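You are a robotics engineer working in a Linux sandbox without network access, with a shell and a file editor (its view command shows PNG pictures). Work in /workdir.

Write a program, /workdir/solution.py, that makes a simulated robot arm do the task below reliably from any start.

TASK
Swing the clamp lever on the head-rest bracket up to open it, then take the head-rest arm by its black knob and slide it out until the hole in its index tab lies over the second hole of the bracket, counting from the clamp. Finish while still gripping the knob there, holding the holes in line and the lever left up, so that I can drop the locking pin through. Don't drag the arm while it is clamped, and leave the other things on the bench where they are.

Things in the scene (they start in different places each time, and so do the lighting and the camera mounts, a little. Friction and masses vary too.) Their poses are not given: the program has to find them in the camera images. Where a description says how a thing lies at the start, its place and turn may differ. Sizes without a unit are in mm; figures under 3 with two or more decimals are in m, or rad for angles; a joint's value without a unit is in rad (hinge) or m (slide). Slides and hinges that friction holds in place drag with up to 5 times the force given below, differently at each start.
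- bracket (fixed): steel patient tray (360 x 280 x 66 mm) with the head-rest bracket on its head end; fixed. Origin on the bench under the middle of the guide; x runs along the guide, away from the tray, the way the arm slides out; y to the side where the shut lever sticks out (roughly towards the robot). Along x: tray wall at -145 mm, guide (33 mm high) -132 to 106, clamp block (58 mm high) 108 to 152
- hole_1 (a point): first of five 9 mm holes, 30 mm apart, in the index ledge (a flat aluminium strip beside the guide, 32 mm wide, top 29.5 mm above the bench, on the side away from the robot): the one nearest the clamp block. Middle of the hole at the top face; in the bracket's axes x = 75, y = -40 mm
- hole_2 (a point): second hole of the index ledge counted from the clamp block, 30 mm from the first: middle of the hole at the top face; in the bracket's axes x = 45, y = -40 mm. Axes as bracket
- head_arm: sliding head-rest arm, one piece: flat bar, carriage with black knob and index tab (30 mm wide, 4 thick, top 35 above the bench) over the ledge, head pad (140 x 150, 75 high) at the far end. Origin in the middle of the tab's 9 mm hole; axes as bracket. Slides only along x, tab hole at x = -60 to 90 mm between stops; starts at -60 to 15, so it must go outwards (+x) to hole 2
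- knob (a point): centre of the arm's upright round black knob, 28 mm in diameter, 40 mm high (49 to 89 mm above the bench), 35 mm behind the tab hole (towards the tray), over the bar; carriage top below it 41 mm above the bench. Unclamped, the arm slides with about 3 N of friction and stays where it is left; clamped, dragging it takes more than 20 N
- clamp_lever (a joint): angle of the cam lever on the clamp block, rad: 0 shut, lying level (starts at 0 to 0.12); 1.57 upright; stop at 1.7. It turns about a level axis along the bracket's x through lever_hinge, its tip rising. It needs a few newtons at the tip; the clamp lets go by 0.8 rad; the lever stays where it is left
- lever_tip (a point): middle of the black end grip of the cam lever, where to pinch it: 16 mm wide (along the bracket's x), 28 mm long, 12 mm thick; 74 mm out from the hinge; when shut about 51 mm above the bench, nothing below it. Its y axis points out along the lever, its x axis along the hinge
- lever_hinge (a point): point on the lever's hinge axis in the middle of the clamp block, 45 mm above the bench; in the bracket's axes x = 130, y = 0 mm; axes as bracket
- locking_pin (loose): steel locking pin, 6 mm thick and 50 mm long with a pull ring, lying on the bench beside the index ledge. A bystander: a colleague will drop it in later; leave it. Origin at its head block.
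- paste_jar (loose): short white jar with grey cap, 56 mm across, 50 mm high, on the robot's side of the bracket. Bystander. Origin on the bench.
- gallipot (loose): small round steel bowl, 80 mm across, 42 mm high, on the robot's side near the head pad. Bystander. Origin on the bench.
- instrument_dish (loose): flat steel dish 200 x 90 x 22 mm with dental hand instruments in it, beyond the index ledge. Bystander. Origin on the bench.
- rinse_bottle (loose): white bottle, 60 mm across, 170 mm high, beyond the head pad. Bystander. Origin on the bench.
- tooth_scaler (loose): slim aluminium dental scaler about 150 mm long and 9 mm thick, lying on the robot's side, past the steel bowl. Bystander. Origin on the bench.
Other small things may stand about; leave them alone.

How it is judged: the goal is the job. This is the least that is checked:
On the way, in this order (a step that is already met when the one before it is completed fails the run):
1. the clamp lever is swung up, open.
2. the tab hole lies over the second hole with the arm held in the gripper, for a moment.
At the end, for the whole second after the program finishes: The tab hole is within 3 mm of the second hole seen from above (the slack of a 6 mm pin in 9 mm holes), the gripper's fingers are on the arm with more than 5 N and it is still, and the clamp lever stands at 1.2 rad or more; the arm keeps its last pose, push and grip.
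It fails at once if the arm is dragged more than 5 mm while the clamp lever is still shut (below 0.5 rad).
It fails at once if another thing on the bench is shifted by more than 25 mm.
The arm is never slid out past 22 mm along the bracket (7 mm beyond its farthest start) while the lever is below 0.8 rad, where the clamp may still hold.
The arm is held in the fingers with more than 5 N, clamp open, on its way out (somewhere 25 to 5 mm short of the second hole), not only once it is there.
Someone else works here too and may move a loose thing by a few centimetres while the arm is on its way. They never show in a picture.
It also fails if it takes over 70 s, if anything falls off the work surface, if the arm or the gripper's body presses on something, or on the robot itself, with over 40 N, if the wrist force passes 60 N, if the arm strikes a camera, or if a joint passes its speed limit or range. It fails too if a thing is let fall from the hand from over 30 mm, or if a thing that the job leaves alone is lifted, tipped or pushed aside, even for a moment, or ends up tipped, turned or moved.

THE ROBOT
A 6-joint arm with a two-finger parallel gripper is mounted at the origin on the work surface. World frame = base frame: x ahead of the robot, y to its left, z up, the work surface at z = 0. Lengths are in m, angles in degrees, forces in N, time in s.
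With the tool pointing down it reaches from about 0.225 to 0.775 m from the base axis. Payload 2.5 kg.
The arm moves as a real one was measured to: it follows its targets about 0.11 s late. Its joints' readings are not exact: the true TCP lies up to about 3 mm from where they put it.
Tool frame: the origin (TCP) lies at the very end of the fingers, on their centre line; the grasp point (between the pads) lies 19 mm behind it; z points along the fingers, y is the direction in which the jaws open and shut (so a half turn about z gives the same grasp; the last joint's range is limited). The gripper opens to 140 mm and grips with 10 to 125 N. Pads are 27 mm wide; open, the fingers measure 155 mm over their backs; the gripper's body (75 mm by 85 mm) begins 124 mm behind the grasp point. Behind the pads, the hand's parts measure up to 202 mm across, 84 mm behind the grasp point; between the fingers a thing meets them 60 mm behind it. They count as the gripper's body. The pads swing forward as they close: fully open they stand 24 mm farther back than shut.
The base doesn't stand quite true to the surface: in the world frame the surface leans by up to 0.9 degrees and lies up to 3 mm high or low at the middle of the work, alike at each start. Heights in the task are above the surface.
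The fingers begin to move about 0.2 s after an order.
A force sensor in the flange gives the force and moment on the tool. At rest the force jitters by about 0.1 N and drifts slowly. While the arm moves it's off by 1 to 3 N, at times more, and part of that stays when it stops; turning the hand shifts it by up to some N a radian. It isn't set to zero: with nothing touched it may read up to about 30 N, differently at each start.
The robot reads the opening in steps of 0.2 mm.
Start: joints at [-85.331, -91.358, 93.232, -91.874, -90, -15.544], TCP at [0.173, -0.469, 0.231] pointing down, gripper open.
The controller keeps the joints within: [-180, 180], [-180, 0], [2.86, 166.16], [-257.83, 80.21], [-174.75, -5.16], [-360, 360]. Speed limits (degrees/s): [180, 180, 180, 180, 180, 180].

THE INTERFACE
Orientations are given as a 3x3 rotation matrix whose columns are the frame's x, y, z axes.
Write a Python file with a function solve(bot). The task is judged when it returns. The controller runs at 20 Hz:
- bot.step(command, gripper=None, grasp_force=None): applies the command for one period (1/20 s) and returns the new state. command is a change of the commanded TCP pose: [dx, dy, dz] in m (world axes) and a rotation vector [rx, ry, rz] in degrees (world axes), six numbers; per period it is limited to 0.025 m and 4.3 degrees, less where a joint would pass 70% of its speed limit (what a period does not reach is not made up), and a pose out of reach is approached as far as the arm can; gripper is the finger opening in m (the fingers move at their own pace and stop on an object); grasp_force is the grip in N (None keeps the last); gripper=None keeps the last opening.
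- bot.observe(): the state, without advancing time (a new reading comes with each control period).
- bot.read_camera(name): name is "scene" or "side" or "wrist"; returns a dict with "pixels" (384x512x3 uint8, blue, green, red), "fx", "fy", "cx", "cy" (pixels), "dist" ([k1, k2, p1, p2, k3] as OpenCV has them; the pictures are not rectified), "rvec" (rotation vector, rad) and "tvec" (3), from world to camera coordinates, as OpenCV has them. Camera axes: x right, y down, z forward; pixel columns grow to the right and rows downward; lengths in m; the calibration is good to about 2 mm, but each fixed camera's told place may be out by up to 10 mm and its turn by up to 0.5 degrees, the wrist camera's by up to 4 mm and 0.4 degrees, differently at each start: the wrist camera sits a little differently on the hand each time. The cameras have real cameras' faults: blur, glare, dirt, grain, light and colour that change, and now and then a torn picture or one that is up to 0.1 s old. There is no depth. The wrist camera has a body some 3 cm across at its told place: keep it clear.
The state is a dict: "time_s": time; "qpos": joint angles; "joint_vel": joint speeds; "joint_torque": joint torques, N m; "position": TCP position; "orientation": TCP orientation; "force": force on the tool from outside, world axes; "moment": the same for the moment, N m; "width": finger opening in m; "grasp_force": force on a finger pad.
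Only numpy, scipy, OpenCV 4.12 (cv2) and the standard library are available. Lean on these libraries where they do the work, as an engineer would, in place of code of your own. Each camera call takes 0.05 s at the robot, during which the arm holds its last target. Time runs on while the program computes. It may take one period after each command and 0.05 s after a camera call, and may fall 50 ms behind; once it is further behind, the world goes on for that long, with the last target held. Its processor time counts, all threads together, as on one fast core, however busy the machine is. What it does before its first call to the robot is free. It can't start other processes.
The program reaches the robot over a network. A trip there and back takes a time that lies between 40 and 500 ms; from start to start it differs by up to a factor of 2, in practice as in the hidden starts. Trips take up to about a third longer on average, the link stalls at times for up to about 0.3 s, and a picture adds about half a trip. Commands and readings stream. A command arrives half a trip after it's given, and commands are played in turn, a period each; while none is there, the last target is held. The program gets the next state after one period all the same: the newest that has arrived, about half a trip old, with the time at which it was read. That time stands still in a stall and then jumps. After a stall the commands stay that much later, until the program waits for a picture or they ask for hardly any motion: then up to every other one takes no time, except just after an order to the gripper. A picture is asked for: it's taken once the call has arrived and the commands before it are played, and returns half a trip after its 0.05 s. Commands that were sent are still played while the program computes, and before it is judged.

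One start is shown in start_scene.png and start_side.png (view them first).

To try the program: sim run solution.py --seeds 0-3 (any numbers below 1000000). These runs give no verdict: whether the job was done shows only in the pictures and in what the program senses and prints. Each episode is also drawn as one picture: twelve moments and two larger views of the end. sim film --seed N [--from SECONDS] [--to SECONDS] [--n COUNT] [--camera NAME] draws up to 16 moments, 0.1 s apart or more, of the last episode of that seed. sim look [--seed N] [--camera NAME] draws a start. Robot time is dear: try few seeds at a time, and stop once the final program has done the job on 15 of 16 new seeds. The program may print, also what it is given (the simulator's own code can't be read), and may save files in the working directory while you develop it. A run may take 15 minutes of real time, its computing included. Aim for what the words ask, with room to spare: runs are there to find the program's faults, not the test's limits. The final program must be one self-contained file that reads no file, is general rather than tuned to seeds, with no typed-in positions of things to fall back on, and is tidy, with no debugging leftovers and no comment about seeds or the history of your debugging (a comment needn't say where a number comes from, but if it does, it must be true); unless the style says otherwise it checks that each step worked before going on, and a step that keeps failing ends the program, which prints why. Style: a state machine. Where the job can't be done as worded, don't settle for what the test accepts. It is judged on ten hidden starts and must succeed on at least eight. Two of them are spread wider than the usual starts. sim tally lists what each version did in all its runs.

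View /workdir/start_scene.png

View /workdir/start_side.png

```bash
cd /workdir; ls -la; sim --help; nproc; python3 -c "import cv2,scipy,numpy;print(cv2.__version__,scipy.__version__,numpy.__version__)"
```

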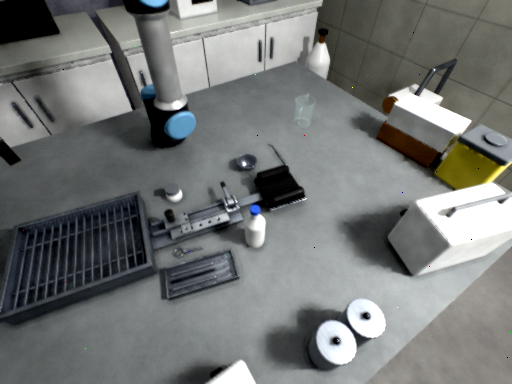

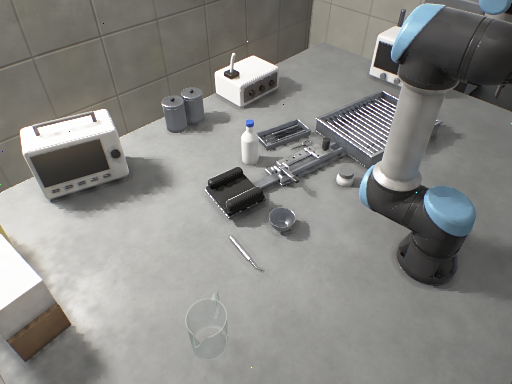

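```text
total 512
drwxr-xr-x  3 agent agent   4096 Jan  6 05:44 .
drwxr-xr-x 23 root  root    4096 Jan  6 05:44 ..
drwxr-xr-x  2 agent agent   4096 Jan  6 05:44 pics
-rw-r--r--  1 agent agent 280370 Jan  1  1970 start_scene.png
-rw-r--r--  1 agent agent 227074 Jan  1  1970 start_side.png
usage: sim [-h] {run,look,film,tally} ...

positional arguments:
  {run,look,film,tally}

options:
  -h, --help            show this help message and exit
4
4.12.0 1.16.1 2.3.5
```

```bash
cd /workdir; for c in run look film tally; do sim $c --help; done; ls pics; sim look --seed 0; sim look --seed 1 --camera wrist; ls pics; python3 -c "import matplotlib; print('mpl')"
```

```bash
cd /workdir; python3 -c "
import cv2
a=cv2.imread('start_scene.png')[130:310,110:350];b=cv2.imread('start_side.png')[100:280,180:420]
cv2.imwrite('z.png',cv2.vconcat([cv2.resize(x,None,fx=4,fy=4,interpolation=cv2.INTER_CUBIC) for x in (a,b)]))"
```

View /workdir/z.png

```text
usage: sim run [-h] [--seeds SEEDS] [--film] program

positional arguments:
  program

options:
  -h, --help     show this help message and exit
  --seeds SEEDS
  --film
usage: sim look [-h] [--seed SEED] [--camera CAMERA]

options:
  -h, --help       show this help message and exit
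  --seed SEED
  --camera CAMERA
usage: sim film [-h] [--seed SEED] [--from START] [--to STOP] [--n N]
                [--camera CAMERA]

options:
  -h, --help       show this help message and exit
  --seed SEED
  --from START
  --to STOP
  --n N
  --camera CAMERA
usage: sim tally [-h] [program]

positional arguments:
  program

options:
  -h, --help  show this help message and exit
picture: /workdir/pics/look_1.png
picture: /workdir/pics/look_2.png
look_1.png
look_2.png
Traceback (most recent call last):
  File "<string>", line 1, in <module>
    import matplotlib; print('mpl')
    ^^^^^^^^^^^^^^^^^
ModuleNotFoundError: No module named 'matplotlib'
```

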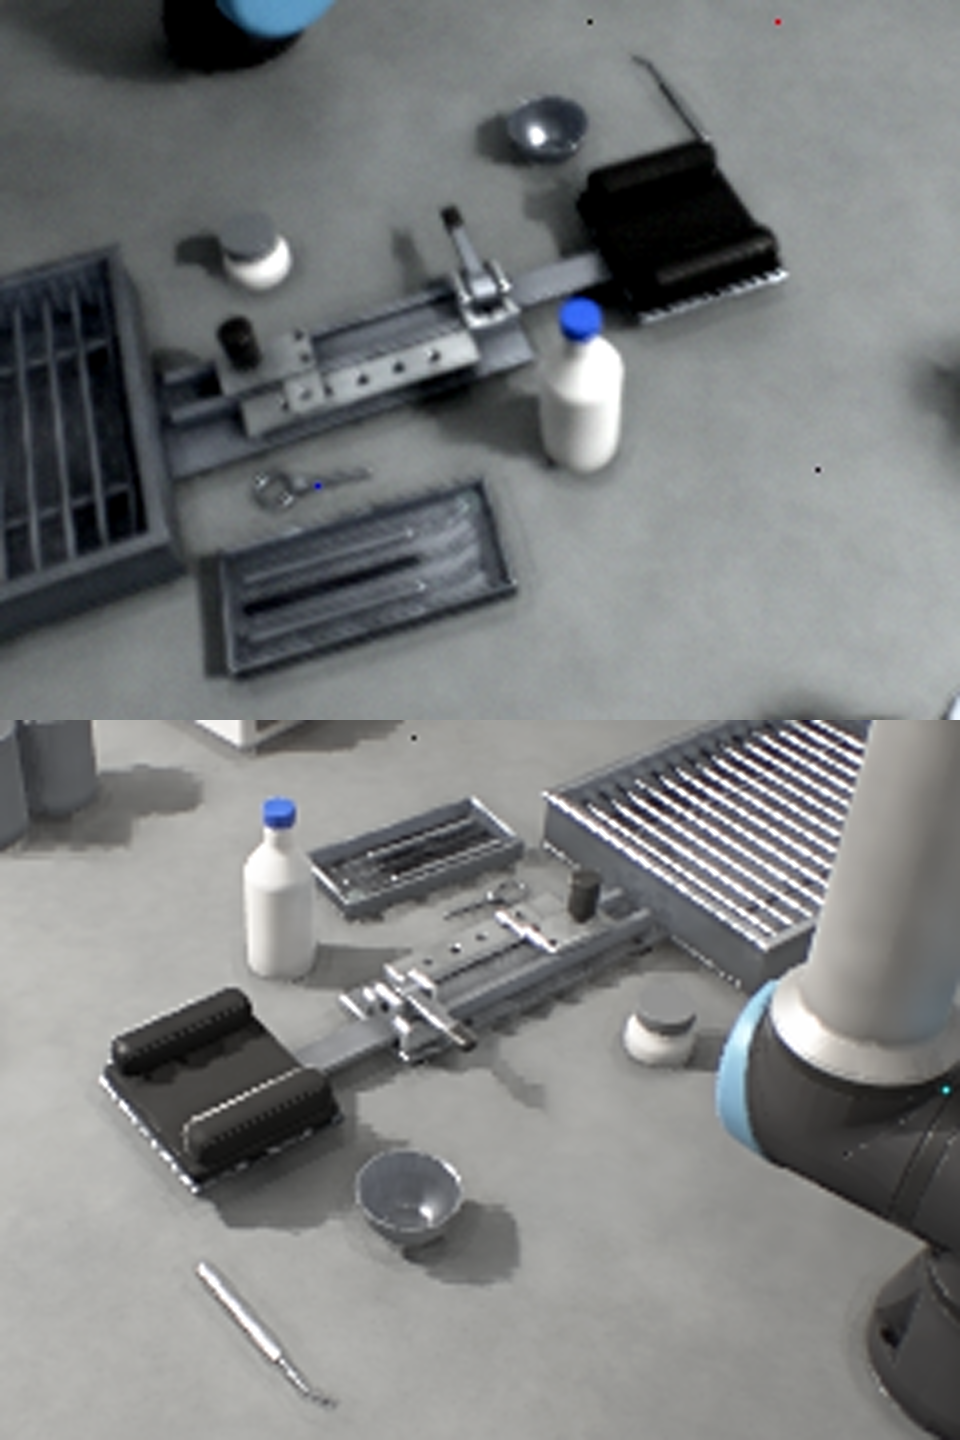

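View /workdir/pics/look_1.png

View /workdir/pics/look_2.png

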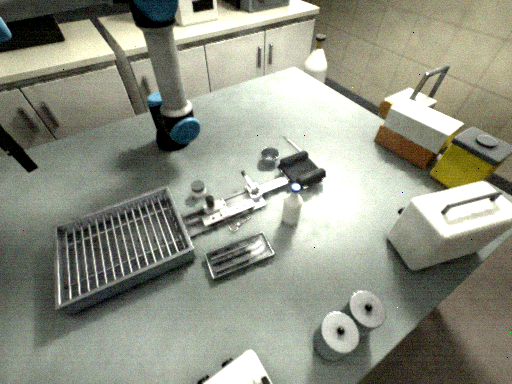

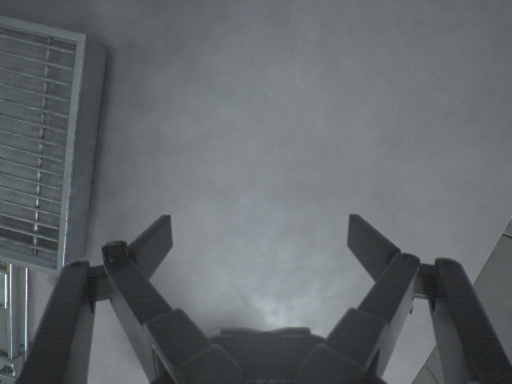

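```bash
cd /workdir; mkdir -p d; for s in 1 2 3 4 5 6 7 8 9 10 11 12; do sim look --seed $s >/dev/null; done; python3 -c "
import cv2
im=[cv2.imread(f'pics/look_{i}.png') for i in range(3,15)]
cv2.imwrite('z.png',cv2.vconcat([cv2.hconcat(im[i*3:i*3+3]) for i in range(4)]))"
cat > probe.py <<'E'
import numpy as np, cv2
np.set_printoptions(precision=4,suppress=True)
def solve(bot):
    s=bot.observe(); print(s)
    for n in ('scene','side','wrist'):
        c=bot.read_camera(n)
        R=cv2.Rodrigues(np.array(c['rvec']))[0]; p=-R.T@np.array(c['tvec'])
        print(n,{k:v for k,v in c.items() if k!='pixels'},p,R.T, bot.observe()['time_s'])
    Rt=np.array(s['orientation']); print(Rt.T@(p-s['position']), Rt.T@R.T)
    for i in range(12):
        s=bot.step([0,0,0.005,0,0,0]); print(s['time_s'],s['position'])
    for i in range(12):
        s=bot.step([0,0,0.0,0,0,0]); print(s['time_s'],s['position'])
E
sim run probe.py --seeds 0
```

View /workdir/z.png

```text
seed 0: ran (3.22 s)
  peaks (forces smoothed over 0.04 s; joint_speed as a share of its limit): {'wrist_N': 1.04, 'joint_speed': 0.09}
  printed:
    {'time_s': 0.0, 'qpos': array([-85.3318, -91.3588,  93.2331, -91.8738, -90.0002, -15.5469]), 'joint_vel': array([ 0.0299, -0.0088, -0.0257, -0.0386, -0.011 ,  0.0087]), 'joint_torque': array([  0.0724, -22.939 , -23.6978,  -2.6527,  -0.0056,   0.0078]), 'position': array([ 0.1728, -0.4692,  0.2312]), 'orientation': array([[ 0.3455, -0.9384, -0.    ],
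           [-0.9384, -0.3455,  0.    ],
           [-0.    ,  0.    , -1.    ]]), 'force': array([  4.8684,   8.9328, -14.9354]), 'moment': array([ 0.2961, -0.0226,  0.0844]), 'grasp_force': 0.0, 'width': 0.14004}
    scene {'fx': 263.04, 'fy': 263.04, 'cx': 255.5, 'cy': 191.5, 'dist': array([-0.0076,  0.0103,  0.    ,  0.    ,  0.    ]), 'rvec': array([ 2.185 ,  1.1771, -0.4326]), 'tvec': array([-0.3776, -0.2293,  1.2215])} [ 1.0159 -0.2204  0.7788] [[ 0.5509  0.6344 -0.5423]
     [ 0.8346 -0.4169  0.3601]
     [ 0.0024 -0.651  -0.7591]] 0.1583
    side {'fx': 383.36, 'fy': 383.36, 'cx': 257.02, 'cy': 168.45999999999998, 'dist': array([ 0.16, -0.22,  0.  ,  0.  ,  0.  ]), 'rvec': array([ 0.9842, -2.4305,  1.0764]), 'tvec': array([0.4561, 0.2298, 1.0794])} [-0.1231  0.7798  0.8959] [[-0.7177 -0.4668  0.5167]
     [-0.6963  0.4829 -0.531 ]
     [-0.0016 -0.7409 -0.6716]] 0.3833
    wrist {'fx': 266.9866666666667, 'fy': 270.7733333333333, 'cx': 255.5, 'cy': 191.5, 'dist': array([-0.0428, -0.001 ,  0.    ,  0.    ,  0.    ]), 'rvec': array([-0.5404,  3.034 ,  0.3485]), 'tvec': array([0.0062, 0.4585, 0.5746])} [ 0.2051 -0.5392  0.4557] [[-0.9385 -0.3362 -0.0784]
     [-0.3453  0.9141  0.2128]
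     [ 0.0002  0.2268 -0.974 ]] 0.6
    [ 0.0769 -0.0061 -0.2245] [[-0.0003 -0.974  -0.2267]
     [ 1.     -0.0003  0.0001]
     [-0.0002 -0.2267  0.974 ]]
    0.65 [ 0.1728 -0.4692  0.2312]
    0.7 [ 0.1728 -0.4692  0.2312]
    0.7417 [ 0.1728 -0.4692  0.2312]
    0.8 [ 0.1728 -0.469   0.2326]
    0.85 [ 0.1728 -0.469   0.236 ]
    0.9 [ 0.1728 -0.4691  0.2405]
    0.9417 [ 0.1728 -0.4692  0.2445]
    0.9917 [ 0.1728 -0.4692  0.2494]
    1.05 [ 0.1728 -0.4692  0.2552]
    1.0917 [ 0.1728 -0.4693  0.2594]
    1.1417 [ 0.1728 -0.4693  0.2644]
    1.2 [ 0.1728 -0.4693  0.2702]
    1.2417 [ 0.1728 -0.4693  0.2744]
    1.3 [ 0.1728 -0.4693  0.2802]
    1.35 [ 0.1728 -0.4693  0.2852]
    1.3917 [ 0.1728 -0.4694  0.2884]
    1.45 [ 0.1728 -0.4694  0.2904]
    1.4917 [ 0.1728 -0.4693  0.2909]
    1.55 [ 0.1728 -0.4693  0.2911]
    1.6 [ 0.1728 -0.4693  0.2912]
    1.65 [ 0.1728 -0.4692  0.2912]
    1.7 [ 0.1728 -0.4692  0.2912]
    1.7417 [ 0.1728 -0.4692  0.2912]
    1.8 [ 0.1728 -0.4692  0.2912]
seed 0 drawn, picture: /workdir/pics/film_1_0.png
1 run
```

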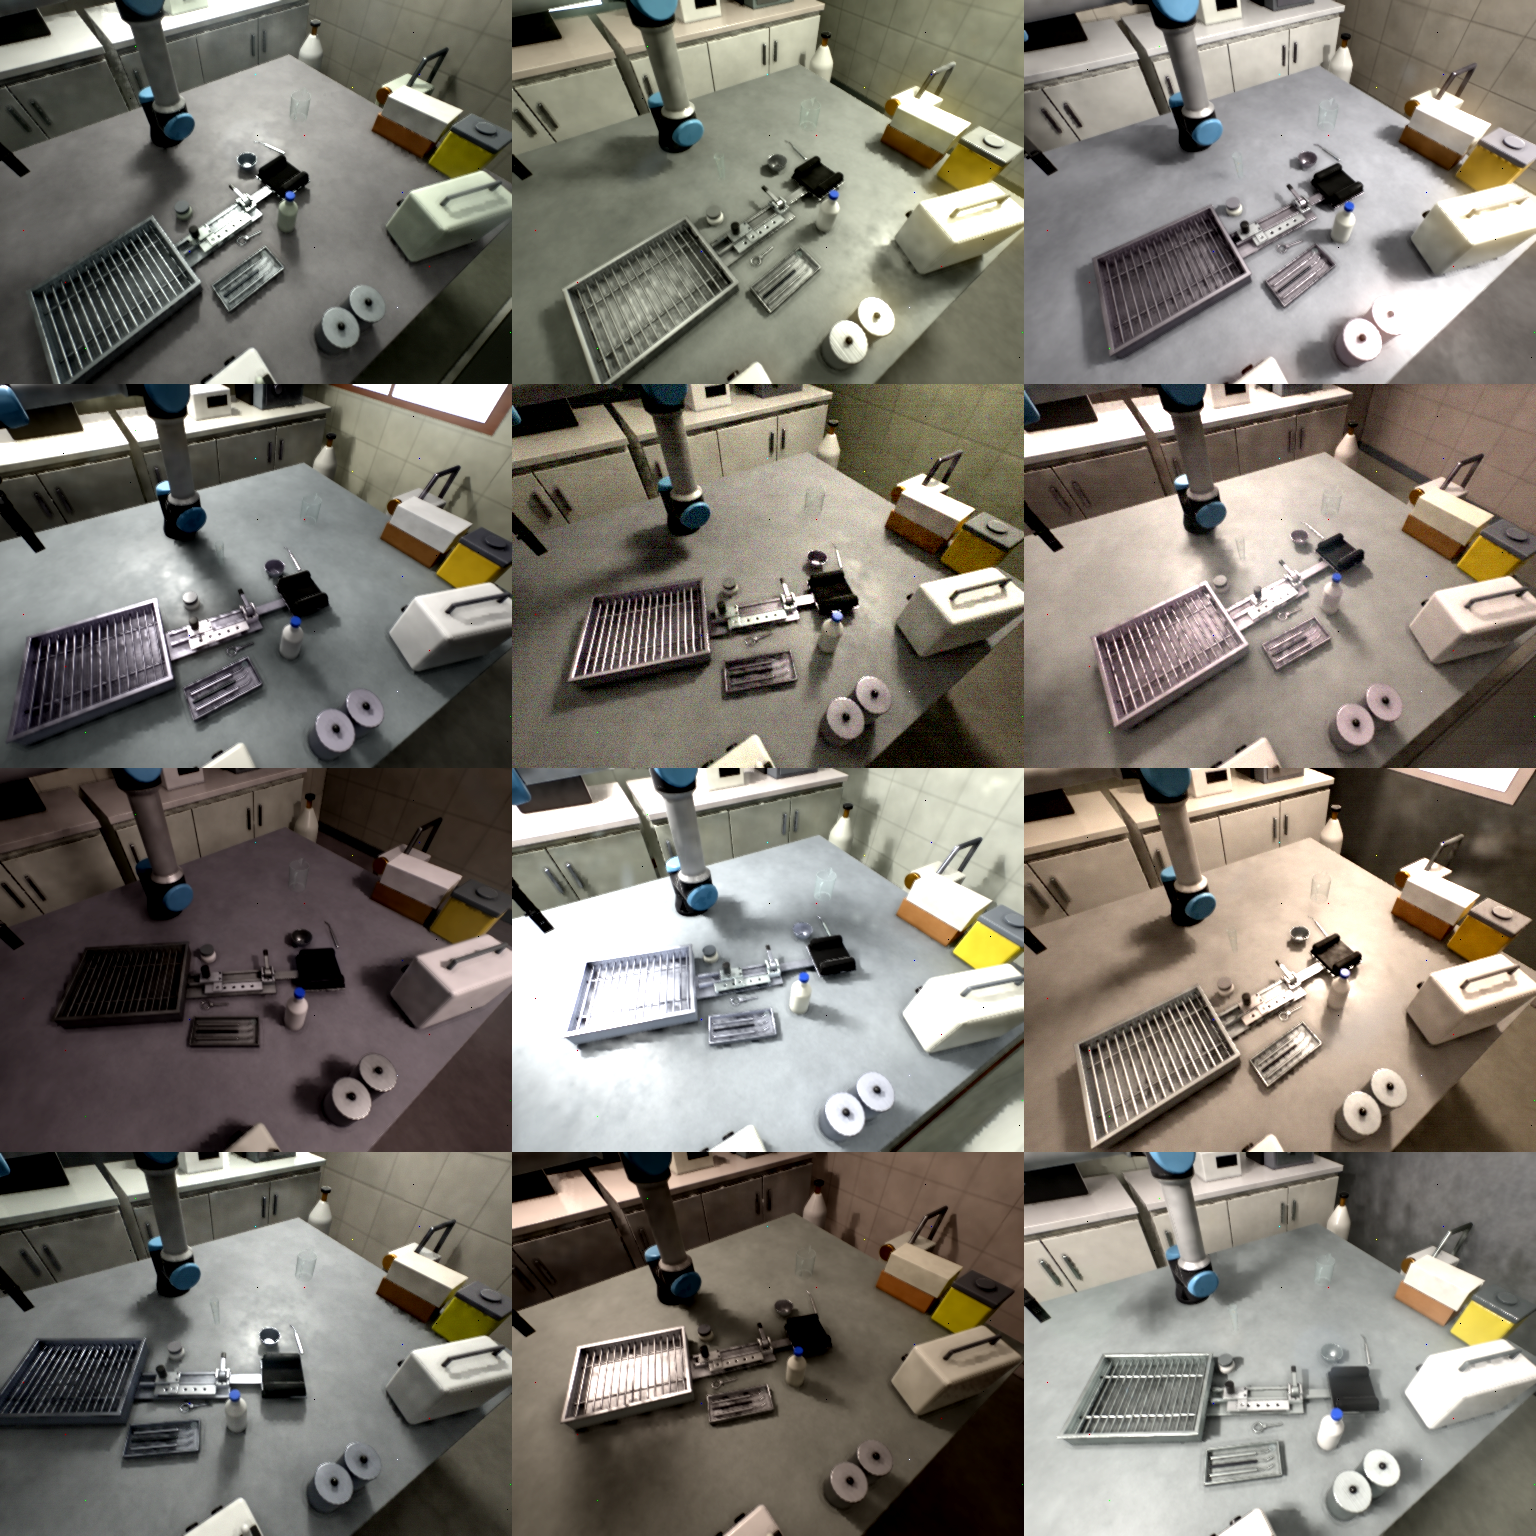

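```bash
cd /workdir; cat > probe.py <<'E'
import numpy as np, cv2, pickle, os
from scipy.spatial.transform import Rotation as Ro
def down(yaw):
    c,s=np.cos(yaw),np.sin(yaw); return np.array([[c,s,0],[s,-c,0],[0,0,-1.]])
def solve(bot):
    s=bot.observe(); P=[np.array(s['position']),np.array(s['orientation'])]
    out=[]
    def snap(n):
        c=bot.read_camera(n); c['name']=n; c['state']=bot.observe(); out.append(c)
    def go(p,R,v=0.3):
        p=np.array(p); w=Ro.from_matrix(R@P[1].T).as_rotvec(degrees=True)
        n=int(max(np.linalg.norm(p-P[0])/v,np.linalg.norm(w)/50,0.3)*1.57*20)
        u=np.diff(0.5-0.5*np.cos(np.linspace(0,np.pi,n+1)))
        for k in u: bot.step(np.r_[(p-P[0])*k,w*k])
        P[:]=p,R
        for i in range(10): s=bot.step(np.zeros(6))
        print(s['time_s'],s['position']-p,s['force'])
    for n in ('scene','side','scene','side','wrist'): snap(n)
    go([0.44,0,0.3],down(0)); snap('wrist')
    go([0.46,0,0.19],down(0)); snap('wrist');snap('wrist')
    go([0.5,-0.03,0.19],down(np.pi/2)); snap('wrist')
    pickle.dump(out,open('d/p_%d.pkl'%int(abs(out[0]['tvec'][0])*1e6),'wb'))
E
sim run probe.py --seeds 0,5,7,8 ; ls -tr d
```

```text
seed 0: ran (10.96 s)
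  peaks (forces smoothed over 0.04 s; joint_speed as a share of its limit): {'wrist_N': 1.87, 'joint_speed': 0.28}
  printed:
    4.3333 [ 1.78755896e-05 -2.58838823e-05  9.22631747e-07] [ -0.72645034   6.81917257 -15.18974885]
    5.625 [7.58089379e-06 7.77501207e-06 7.27705302e-06] [ -0.72086143   6.80371459 -14.61956211]
    9.375 [ 1.09998322e-05 -1.05671120e-05  5.33124665e-06] [  0.57164401  -0.08669269 -14.99244082]
seed 5: ran (10.89 s)
  peaks (forces smoothed over 0.04 s; joint_speed as a share of its limit): {'wrist_N': 1.94, 'joint_speed': 0.28}
  printed:
    4.3083 [-2.86088900e-05 -7.22910076e-06 -3.47386959e-05] [  0.5068259  -13.24576357  -1.99518923]
    5.5833 [-2.75591210e-05  1.41618389e-05 -2.09750013e-05] [  1.40988603 -12.66223009  -2.29546247]
    9.325 [-1.75858398e-05 -3.35397463e-06 -1.94326172e-05] [  2.80869232 -13.953392    -1.73936263]
seed 7: ran (10.72 s)
  peaks (forces smoothed over 0.04 s; joint_speed as a share of its limit): {'wrist_N': 1.94, 'joint_speed': 0.28}
  printed:
    4.225 [ 5.22021246e-06  1.51235917e-05 -2.29395912e-06] [ 0.47526337 -7.72517496  0.80604387]
    5.4667 [7.52559317e-06 2.55585432e-05 3.18288381e-05] [ 0.37682648 -7.66663606  1.15285893]
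    9.1667 [2.26430123e-07 1.32636843e-05 1.21213171e-05] [-0.95391737 -8.91353542  0.11051005]
seed 8: ran (10.72 s)
  peaks (forces smoothed over 0.04 s; joint_speed as a share of its limit): {'wrist_N': 3.01, 'joint_speed': 0.28}
  printed:
    4.2167 [-6.67589756e-05 -5.59447445e-05 -5.56483113e-05] [3.57252075 0.76438497 7.08500895]
    5.4917 [-6.58788209e-06  4.66900699e-06 -8.49612366e-06] [4.22590773 0.49544073 8.19381872]
    9.1833 [-1.57206695e-05  1.69780562e-05 -2.29591414e-05] [4.90386598 6.73273225 7.58718667]
seed 0 drawn, picture: /workdir/pics/film_5_0.png
seed 5 drawn, picture: /workdir/pics/film_5_5.png
seed 7 drawn, picture: /workdir/pics/film_5_7.png
seed 8 drawn, picture: /workdir/pics/film_5_8.png
4 run
p_378492.pkl
p_348322.pkl
p_377585.pkl
p_402737.pkl
```

```bash
cd /workdir; python3 -c "
import cv2,pickle,glob
rows=[]
for f in sorted(glob.glob('d/p_*')):
    o=pickle.load(open(f,'rb')); rows.append(cv2.hconcat([o[i]['pixels'] for i in (5,6,8)]))
cv2.imwrite('z.png',cv2.vconcat(rows))"
```

View /workdir/z.png

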